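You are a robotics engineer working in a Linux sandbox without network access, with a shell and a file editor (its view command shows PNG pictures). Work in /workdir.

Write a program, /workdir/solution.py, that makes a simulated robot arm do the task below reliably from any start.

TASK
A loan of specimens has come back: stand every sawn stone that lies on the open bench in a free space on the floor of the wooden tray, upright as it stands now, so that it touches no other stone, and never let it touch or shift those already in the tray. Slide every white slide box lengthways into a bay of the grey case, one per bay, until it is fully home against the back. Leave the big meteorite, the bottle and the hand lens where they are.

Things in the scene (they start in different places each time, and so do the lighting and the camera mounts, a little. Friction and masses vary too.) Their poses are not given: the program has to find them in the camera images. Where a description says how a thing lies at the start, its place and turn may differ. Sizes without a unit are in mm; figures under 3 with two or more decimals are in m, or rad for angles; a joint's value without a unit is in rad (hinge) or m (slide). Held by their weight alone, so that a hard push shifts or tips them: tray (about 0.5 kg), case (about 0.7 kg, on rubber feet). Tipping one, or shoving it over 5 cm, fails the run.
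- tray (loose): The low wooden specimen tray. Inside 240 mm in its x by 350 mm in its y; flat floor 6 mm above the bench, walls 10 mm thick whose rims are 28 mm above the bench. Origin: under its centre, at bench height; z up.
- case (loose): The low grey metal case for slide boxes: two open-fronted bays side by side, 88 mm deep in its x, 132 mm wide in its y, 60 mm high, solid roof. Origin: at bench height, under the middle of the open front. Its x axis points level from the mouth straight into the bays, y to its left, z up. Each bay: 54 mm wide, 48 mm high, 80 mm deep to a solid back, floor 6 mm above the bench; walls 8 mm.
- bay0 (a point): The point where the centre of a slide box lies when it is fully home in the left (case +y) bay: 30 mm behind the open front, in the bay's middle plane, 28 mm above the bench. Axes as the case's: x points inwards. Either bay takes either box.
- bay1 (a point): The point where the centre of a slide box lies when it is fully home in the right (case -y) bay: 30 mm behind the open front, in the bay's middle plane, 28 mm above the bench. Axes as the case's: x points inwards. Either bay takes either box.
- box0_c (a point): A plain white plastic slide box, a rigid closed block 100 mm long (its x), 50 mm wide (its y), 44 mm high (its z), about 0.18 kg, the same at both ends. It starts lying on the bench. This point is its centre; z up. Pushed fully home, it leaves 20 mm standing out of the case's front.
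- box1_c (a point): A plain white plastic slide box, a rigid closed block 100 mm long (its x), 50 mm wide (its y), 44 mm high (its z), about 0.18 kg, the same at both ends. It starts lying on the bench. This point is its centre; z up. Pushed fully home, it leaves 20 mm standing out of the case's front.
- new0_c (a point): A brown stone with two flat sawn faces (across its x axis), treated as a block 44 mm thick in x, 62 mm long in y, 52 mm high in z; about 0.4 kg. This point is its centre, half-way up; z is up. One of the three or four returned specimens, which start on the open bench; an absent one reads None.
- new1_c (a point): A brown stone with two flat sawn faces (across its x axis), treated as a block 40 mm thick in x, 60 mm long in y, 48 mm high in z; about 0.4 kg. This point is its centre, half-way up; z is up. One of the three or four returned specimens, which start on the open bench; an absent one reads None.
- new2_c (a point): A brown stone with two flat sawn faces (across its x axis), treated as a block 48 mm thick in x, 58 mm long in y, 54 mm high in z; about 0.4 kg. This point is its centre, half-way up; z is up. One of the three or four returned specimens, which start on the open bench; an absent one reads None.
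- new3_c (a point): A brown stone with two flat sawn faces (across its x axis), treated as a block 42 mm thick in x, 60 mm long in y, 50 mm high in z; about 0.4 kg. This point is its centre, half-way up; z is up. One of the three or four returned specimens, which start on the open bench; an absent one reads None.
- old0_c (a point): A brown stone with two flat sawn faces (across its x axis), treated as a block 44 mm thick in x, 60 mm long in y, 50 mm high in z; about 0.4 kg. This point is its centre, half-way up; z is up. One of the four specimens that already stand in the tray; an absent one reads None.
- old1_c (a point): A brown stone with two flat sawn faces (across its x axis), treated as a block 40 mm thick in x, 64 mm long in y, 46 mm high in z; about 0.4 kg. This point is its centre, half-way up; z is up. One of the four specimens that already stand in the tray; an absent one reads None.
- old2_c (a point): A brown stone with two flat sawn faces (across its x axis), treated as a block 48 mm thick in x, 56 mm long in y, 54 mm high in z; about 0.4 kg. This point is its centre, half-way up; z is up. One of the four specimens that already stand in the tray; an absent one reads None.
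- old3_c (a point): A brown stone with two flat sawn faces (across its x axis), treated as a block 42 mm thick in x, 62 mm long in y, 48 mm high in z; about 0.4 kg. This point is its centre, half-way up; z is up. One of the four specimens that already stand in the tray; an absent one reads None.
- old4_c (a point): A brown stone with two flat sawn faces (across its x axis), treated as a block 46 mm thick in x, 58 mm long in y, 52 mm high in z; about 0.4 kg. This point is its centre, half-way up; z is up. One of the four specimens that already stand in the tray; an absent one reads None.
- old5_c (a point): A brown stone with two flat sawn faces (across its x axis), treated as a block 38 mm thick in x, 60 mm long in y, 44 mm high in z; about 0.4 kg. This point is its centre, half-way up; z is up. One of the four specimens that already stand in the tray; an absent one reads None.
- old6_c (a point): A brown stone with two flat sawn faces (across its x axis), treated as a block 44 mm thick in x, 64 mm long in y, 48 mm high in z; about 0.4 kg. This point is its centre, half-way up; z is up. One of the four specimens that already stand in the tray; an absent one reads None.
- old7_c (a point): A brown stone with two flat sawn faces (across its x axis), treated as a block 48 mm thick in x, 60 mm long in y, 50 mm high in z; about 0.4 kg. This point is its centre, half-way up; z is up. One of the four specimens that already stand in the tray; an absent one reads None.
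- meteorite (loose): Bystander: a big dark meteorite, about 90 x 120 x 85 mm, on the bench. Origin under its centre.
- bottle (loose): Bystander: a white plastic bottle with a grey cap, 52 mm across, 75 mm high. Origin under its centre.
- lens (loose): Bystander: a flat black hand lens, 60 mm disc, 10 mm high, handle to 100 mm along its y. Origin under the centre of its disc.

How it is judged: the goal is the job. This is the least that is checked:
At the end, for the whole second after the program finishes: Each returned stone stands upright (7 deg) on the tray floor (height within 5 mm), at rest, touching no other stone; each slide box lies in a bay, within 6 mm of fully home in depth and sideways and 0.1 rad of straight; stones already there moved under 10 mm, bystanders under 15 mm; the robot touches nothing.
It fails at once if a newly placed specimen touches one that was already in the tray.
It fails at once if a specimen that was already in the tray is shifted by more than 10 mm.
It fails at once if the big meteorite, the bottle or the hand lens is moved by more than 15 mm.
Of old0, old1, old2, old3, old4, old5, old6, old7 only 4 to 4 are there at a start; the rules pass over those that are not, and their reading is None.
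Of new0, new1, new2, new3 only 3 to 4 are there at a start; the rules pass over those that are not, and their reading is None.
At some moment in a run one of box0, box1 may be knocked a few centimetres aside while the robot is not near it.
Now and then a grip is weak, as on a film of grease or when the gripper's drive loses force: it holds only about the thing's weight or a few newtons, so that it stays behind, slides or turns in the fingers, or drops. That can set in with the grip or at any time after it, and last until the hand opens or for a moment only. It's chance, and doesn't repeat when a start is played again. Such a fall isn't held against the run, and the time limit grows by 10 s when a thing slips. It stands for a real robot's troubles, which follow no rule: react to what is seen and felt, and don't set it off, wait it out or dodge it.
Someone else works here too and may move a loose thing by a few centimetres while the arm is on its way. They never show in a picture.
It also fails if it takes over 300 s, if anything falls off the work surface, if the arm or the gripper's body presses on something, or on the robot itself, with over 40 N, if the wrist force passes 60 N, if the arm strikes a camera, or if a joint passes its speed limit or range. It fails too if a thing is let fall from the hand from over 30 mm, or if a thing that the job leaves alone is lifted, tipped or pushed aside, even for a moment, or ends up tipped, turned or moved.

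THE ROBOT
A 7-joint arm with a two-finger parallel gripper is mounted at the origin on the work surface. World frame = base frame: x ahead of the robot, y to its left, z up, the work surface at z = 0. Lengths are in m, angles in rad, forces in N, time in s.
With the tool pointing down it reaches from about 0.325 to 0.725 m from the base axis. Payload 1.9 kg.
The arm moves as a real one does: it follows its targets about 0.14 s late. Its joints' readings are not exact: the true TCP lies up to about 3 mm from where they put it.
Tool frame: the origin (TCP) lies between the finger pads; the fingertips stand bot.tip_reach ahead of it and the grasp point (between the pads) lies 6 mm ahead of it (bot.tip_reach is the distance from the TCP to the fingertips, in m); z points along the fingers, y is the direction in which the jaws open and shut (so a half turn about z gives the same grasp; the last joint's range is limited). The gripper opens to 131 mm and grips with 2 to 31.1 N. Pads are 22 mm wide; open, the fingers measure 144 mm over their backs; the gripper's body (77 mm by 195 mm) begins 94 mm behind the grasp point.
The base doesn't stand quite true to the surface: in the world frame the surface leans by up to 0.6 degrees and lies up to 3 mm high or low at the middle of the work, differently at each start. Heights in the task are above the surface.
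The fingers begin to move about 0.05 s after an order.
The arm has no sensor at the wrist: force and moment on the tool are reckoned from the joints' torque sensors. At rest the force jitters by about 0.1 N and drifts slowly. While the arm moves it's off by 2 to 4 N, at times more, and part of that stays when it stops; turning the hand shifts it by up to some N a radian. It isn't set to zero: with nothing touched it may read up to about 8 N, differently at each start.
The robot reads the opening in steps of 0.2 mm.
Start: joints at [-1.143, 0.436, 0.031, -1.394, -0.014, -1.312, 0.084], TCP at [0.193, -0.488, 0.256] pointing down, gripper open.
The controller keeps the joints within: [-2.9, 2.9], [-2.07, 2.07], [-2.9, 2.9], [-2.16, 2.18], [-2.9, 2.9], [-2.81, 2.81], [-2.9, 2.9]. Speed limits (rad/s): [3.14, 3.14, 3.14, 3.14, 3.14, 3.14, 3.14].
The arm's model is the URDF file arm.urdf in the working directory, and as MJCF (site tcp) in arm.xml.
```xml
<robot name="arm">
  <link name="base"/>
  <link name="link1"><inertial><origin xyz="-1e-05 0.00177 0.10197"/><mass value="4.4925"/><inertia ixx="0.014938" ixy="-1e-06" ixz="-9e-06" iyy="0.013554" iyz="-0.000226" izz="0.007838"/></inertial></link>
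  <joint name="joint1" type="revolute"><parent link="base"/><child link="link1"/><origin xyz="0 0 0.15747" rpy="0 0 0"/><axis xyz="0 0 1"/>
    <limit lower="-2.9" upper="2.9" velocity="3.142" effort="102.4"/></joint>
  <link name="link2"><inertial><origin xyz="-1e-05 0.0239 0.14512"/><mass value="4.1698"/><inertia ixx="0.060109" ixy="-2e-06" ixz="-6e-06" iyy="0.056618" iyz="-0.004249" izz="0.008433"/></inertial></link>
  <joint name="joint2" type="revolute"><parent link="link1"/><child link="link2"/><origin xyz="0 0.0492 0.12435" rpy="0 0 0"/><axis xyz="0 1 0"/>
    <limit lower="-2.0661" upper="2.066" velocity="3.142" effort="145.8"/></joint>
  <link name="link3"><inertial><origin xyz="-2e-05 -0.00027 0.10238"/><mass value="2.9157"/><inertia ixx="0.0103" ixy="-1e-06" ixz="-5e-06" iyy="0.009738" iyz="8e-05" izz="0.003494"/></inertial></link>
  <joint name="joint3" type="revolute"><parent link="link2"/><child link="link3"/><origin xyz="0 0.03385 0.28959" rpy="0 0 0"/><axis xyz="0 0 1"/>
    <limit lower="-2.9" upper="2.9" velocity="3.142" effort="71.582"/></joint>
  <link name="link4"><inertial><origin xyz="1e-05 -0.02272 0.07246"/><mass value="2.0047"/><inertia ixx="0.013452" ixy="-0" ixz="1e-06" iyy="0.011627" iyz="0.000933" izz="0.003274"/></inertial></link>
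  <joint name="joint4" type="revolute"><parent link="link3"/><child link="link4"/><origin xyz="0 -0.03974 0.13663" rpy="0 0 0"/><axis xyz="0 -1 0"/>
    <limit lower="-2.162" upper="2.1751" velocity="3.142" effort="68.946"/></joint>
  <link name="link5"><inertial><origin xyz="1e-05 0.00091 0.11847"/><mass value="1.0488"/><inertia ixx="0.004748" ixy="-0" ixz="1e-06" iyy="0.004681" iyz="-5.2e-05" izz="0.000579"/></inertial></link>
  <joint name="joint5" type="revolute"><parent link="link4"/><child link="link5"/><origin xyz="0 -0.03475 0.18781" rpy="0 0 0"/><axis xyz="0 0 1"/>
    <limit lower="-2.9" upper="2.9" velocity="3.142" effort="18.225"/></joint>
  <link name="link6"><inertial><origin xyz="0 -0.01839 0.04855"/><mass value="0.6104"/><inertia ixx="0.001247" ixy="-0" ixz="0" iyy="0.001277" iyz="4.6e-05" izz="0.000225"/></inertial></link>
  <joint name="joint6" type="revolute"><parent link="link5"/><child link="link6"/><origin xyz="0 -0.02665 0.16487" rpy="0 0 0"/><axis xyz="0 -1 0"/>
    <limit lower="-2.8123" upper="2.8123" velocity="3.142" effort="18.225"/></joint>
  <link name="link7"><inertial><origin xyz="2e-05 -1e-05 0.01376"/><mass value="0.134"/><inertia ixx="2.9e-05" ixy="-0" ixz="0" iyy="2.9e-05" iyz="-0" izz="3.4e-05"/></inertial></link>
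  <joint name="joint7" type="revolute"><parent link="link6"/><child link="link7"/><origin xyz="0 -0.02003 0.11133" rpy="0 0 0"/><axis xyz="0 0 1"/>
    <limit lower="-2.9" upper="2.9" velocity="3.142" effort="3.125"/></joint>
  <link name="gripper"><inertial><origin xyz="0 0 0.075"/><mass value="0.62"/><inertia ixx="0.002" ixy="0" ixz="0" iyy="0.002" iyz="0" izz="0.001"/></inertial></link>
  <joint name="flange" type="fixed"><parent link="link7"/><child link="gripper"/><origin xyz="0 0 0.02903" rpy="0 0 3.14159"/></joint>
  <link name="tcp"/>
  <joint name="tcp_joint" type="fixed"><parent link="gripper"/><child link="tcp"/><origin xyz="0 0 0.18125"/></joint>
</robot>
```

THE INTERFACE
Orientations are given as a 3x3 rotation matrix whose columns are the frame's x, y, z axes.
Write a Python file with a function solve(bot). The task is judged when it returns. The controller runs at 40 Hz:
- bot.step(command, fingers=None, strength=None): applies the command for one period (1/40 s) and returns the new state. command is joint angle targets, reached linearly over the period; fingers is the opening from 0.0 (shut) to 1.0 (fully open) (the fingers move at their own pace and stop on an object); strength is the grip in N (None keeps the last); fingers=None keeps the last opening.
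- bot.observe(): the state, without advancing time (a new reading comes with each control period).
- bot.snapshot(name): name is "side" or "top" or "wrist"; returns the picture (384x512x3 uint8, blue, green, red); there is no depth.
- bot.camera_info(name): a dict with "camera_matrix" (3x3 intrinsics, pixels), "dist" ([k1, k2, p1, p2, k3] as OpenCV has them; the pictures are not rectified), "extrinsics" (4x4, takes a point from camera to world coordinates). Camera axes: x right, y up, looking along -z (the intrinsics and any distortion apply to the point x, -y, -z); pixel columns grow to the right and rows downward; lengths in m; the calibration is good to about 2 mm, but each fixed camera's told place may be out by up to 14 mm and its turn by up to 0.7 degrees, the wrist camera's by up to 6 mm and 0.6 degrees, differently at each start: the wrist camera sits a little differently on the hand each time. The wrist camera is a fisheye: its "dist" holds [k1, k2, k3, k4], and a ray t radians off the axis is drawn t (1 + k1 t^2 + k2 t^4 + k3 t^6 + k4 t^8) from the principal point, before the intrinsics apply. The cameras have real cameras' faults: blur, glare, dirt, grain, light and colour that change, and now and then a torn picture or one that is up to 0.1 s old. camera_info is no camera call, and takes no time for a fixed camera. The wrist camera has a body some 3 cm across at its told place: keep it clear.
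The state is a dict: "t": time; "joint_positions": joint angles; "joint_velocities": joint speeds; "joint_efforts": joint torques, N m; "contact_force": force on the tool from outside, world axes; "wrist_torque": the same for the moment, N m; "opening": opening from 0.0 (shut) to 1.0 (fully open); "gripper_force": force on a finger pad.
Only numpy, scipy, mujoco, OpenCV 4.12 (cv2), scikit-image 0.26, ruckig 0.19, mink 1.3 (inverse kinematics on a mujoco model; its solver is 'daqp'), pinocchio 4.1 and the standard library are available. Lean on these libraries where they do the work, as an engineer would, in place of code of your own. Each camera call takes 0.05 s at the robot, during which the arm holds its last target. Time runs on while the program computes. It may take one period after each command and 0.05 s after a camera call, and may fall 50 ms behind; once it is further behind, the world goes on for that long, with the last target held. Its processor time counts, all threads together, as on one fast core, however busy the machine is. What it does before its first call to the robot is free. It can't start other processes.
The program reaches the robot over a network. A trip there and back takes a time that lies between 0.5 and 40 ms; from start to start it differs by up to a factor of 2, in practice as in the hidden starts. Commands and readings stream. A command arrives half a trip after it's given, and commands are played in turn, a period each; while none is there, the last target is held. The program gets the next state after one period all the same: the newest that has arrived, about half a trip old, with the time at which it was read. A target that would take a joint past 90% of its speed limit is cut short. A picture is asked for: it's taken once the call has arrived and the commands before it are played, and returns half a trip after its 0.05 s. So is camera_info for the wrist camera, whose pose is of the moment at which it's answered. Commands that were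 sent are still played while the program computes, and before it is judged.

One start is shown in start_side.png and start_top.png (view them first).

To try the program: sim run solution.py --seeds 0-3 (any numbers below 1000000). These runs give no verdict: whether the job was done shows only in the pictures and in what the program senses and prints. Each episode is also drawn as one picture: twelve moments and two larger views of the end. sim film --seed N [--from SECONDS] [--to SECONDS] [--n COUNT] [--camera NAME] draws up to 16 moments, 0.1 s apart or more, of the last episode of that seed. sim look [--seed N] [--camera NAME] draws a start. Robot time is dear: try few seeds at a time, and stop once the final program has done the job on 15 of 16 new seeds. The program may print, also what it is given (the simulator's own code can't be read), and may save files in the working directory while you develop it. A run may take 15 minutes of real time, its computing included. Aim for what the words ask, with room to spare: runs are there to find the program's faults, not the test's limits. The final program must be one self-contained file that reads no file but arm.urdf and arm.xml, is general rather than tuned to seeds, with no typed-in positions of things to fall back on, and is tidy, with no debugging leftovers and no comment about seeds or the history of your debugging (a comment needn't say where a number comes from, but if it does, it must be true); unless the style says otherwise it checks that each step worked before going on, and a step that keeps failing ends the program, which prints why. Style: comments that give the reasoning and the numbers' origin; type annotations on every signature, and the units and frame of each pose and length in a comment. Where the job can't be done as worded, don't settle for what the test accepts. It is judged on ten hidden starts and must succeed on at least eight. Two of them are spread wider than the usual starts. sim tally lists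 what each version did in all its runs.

```bash
cd /workdir; ls -la; cat arm.xml; sim --help; nproc; python -V
```

View /workdir/start_side.png

View /workdir/start_top.png

```text
total 432
drwxr-xr-x  3 agent agent   4096 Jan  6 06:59 .
drwxr-xr-x 23 root  root    4096 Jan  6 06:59 ..
-rw-r--r--  1 agent agent   3476 Jan  1  1970 arm.urdf
-rw-r--r--  1 agent agent   2415 Jan  1  1970 arm.xml
drwxr-xr-x  2 agent agent   4096 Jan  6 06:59 pics
-rw-r--r--  1 agent agent 239037 Jan  1  1970 start_side.png
-rw-r--r--  1 agent agent 179063 Jan  1  1970 start_top.png
<mujoco model="arm">
  <compiler angle="radian" eulerseq="XYZ"/>
  <worldbody>
    <body name="link1" pos="0 0 0.15747" euler="0 0 0">
      <joint name="joint1" axis="0 0 1" range="-2.9 2.9" armature="1.27"/>
      <inertial pos="-1e-05 0.00177 0.10197" mass="4.4925" fullinertia="0.014938 0.013554 0.007838 -1e-06 -9e-06 -0.000226"/>
      <body name="link2" pos="0 0.0492 0.12435" euler="0 0 0">
        <joint name="joint2" axis="0 1 0" range="-2.0661 2.066" armature="2.02"/>
        <inertial pos="-1e-05 0.0239 0.14512" mass="4.1698" fullinertia="0.060109 0.056618 0.008433 -2e-06 -6e-06 -0.004249"/>
        <body name="link3" pos="0 0.03385 0.28959" euler="0 0 0">
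          <joint name="joint3" axis="0 0 1" range="-2.9 2.9" armature="0.621"/>
          <inertial pos="-2e-05 -0.00027 0.10238" mass="2.9157" fullinertia="0.0103 0.009738 0.003494 -1e-06 -5e-06 8e-05"/>
          <body name="link4" pos="0 -0.03974 0.13663" euler="0 0 0">
            <joint name="joint4" axis="0 -1 0" range="-2.162 2.1751" armature="0.595"/>
            <inertial pos="1e-05 -0.02272 0.07246" mass="2.0047" fullinertia="0.013452 0.011627 0.003274 -0 1e-06 0.000933"/>
            <body name="link5" pos="0 -0.03475 0.18781" euler="0 0 0">
              <joint name="joint5" axis="0 0 1" range="-2.9 2.9" armature="0.111"/>
              <inertial pos="1e-05 0.00091 0.11847" mass="1.0488" fullinertia="0.004748 0.004681 0.000579 -0 1e-06 -5.2e-05"/>
              <body name="link6" pos="0 -0.02665 0.16487" euler="0 0 0">
                <joint name="joint6" axis="0 -1 0" range="-2.8123 2.8123" armature="0.111"/>
                <inertial pos="0 -0.01839 0.04855" mass="0.6104" fullinertia="0.001247 0.001277 0.000225 -0 0 4.6e-05"/>
                <body name="link7" pos="0 -0.02003 0.11133" euler="0 0 0">
                  <joint name="joint7" axis="0 0 1" range="-2.9 2.9" armature="0.00833"/>
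                  <inertial pos="2e-05 -1e-05 0.01376" mass="0.134" fullinertia="2.9e-05 2.9e-05 3.4e-05 -0 0 -0"/>
                  <body name="gripper" pos="0 0 0.02903" euler="0 0 3.14159">
                    <inertial pos="0 0 0.075" mass="0.62" diaginertia="0.002 0.002 0.001"/>
                    <site name="tcp" pos="0 0 0.18125"/>
                  </body>
                </body>
              </body>
            </body>
          </body>
        </body>
      </body>
    </body>
  </worldbody>
</mujoco>usage: sim [-h] {run,look,film,tally} ...

positional arguments:
  {run,look,film,tally}

options:
  -h, --help            show this help message and exit
4
Python 3.13.15
```

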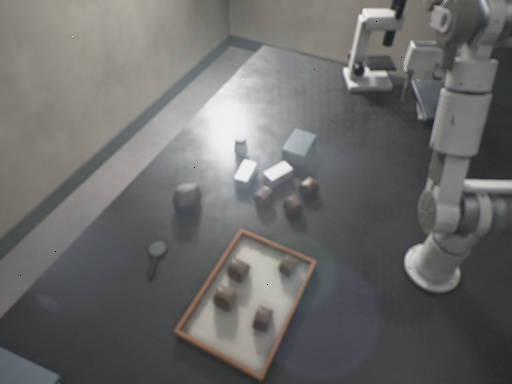

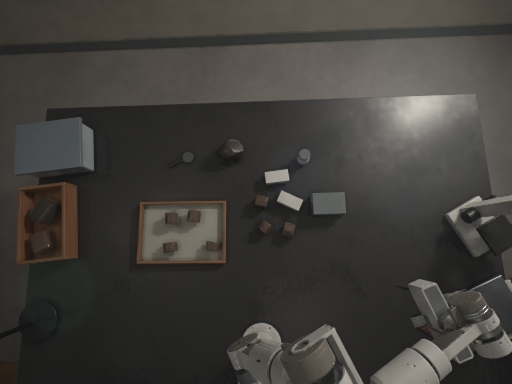

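```bash
cd /workdir; sim run --help; sim look --help; sim film --help; sim tally; ls pics; cat arm.urdf | tail -8; pip list 2>/dev/null
```

```text
usage: sim run [-h] [--seeds SEEDS] [--film] program

positional arguments:
  program

options:
  -h, --help     show this help message and exit
  --seeds SEEDS
  --film
usage: sim look [-h] [--seed SEED] [--camera CAMERA]

options:
  -h, --help       show this help message and exit
  --seed SEED
  --camera CAMERA
usage: sim film [-h] [--seed SEED] [--from START] [--to STOP] [--n N]
                [--camera CAMERA]

options:
  -h, --help       show this help message and exit
  --seed SEED
  --from START
  --to STOP
  --n N
  --camera CAMERA
no runs yet
  <link name="link7"><inertial><origin xyz="2e-05 -1e-05 0.01376"/><mass value="0.134"/><inertia ixx="2.9e-05" ixy="-0" ixz="0" iyy="2.9e-05" iyz="-0" izz="3.4e-05"/></inertial></link>
  <joint name="joint7" type="revolute"><parent link="link6"/><child link="link7"/><origin xyz="0 -0.02003 0.11133" rpy="0 0 0"/><axis xyz="0 0 1"/>
    <limit lower="-2.9" upper="2.9" velocity="3.142" effort="3.125"/></joint>
  <link name="gripper"><inertial><origin xyz="0 0 0.075"/><mass value="0.62"/><inertia ixx="0.002" ixy="0" ixz="0" iyy="0.002" iyz="0" izz="0.001"/></inertial></link>
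  <joint name="flange" type="fixed"><parent link="link7"/><child link="gripper"/><origin xyz="0 0 0.02903" rpy="0 0 3.14159"/></joint>
  <link name="tcp"/>
  <joint name="tcp_joint" type="fixed"><parent link="gripper"/><child link="tcp"/><origin xyz="0 0 0.18125"/></joint>
</robot>
```

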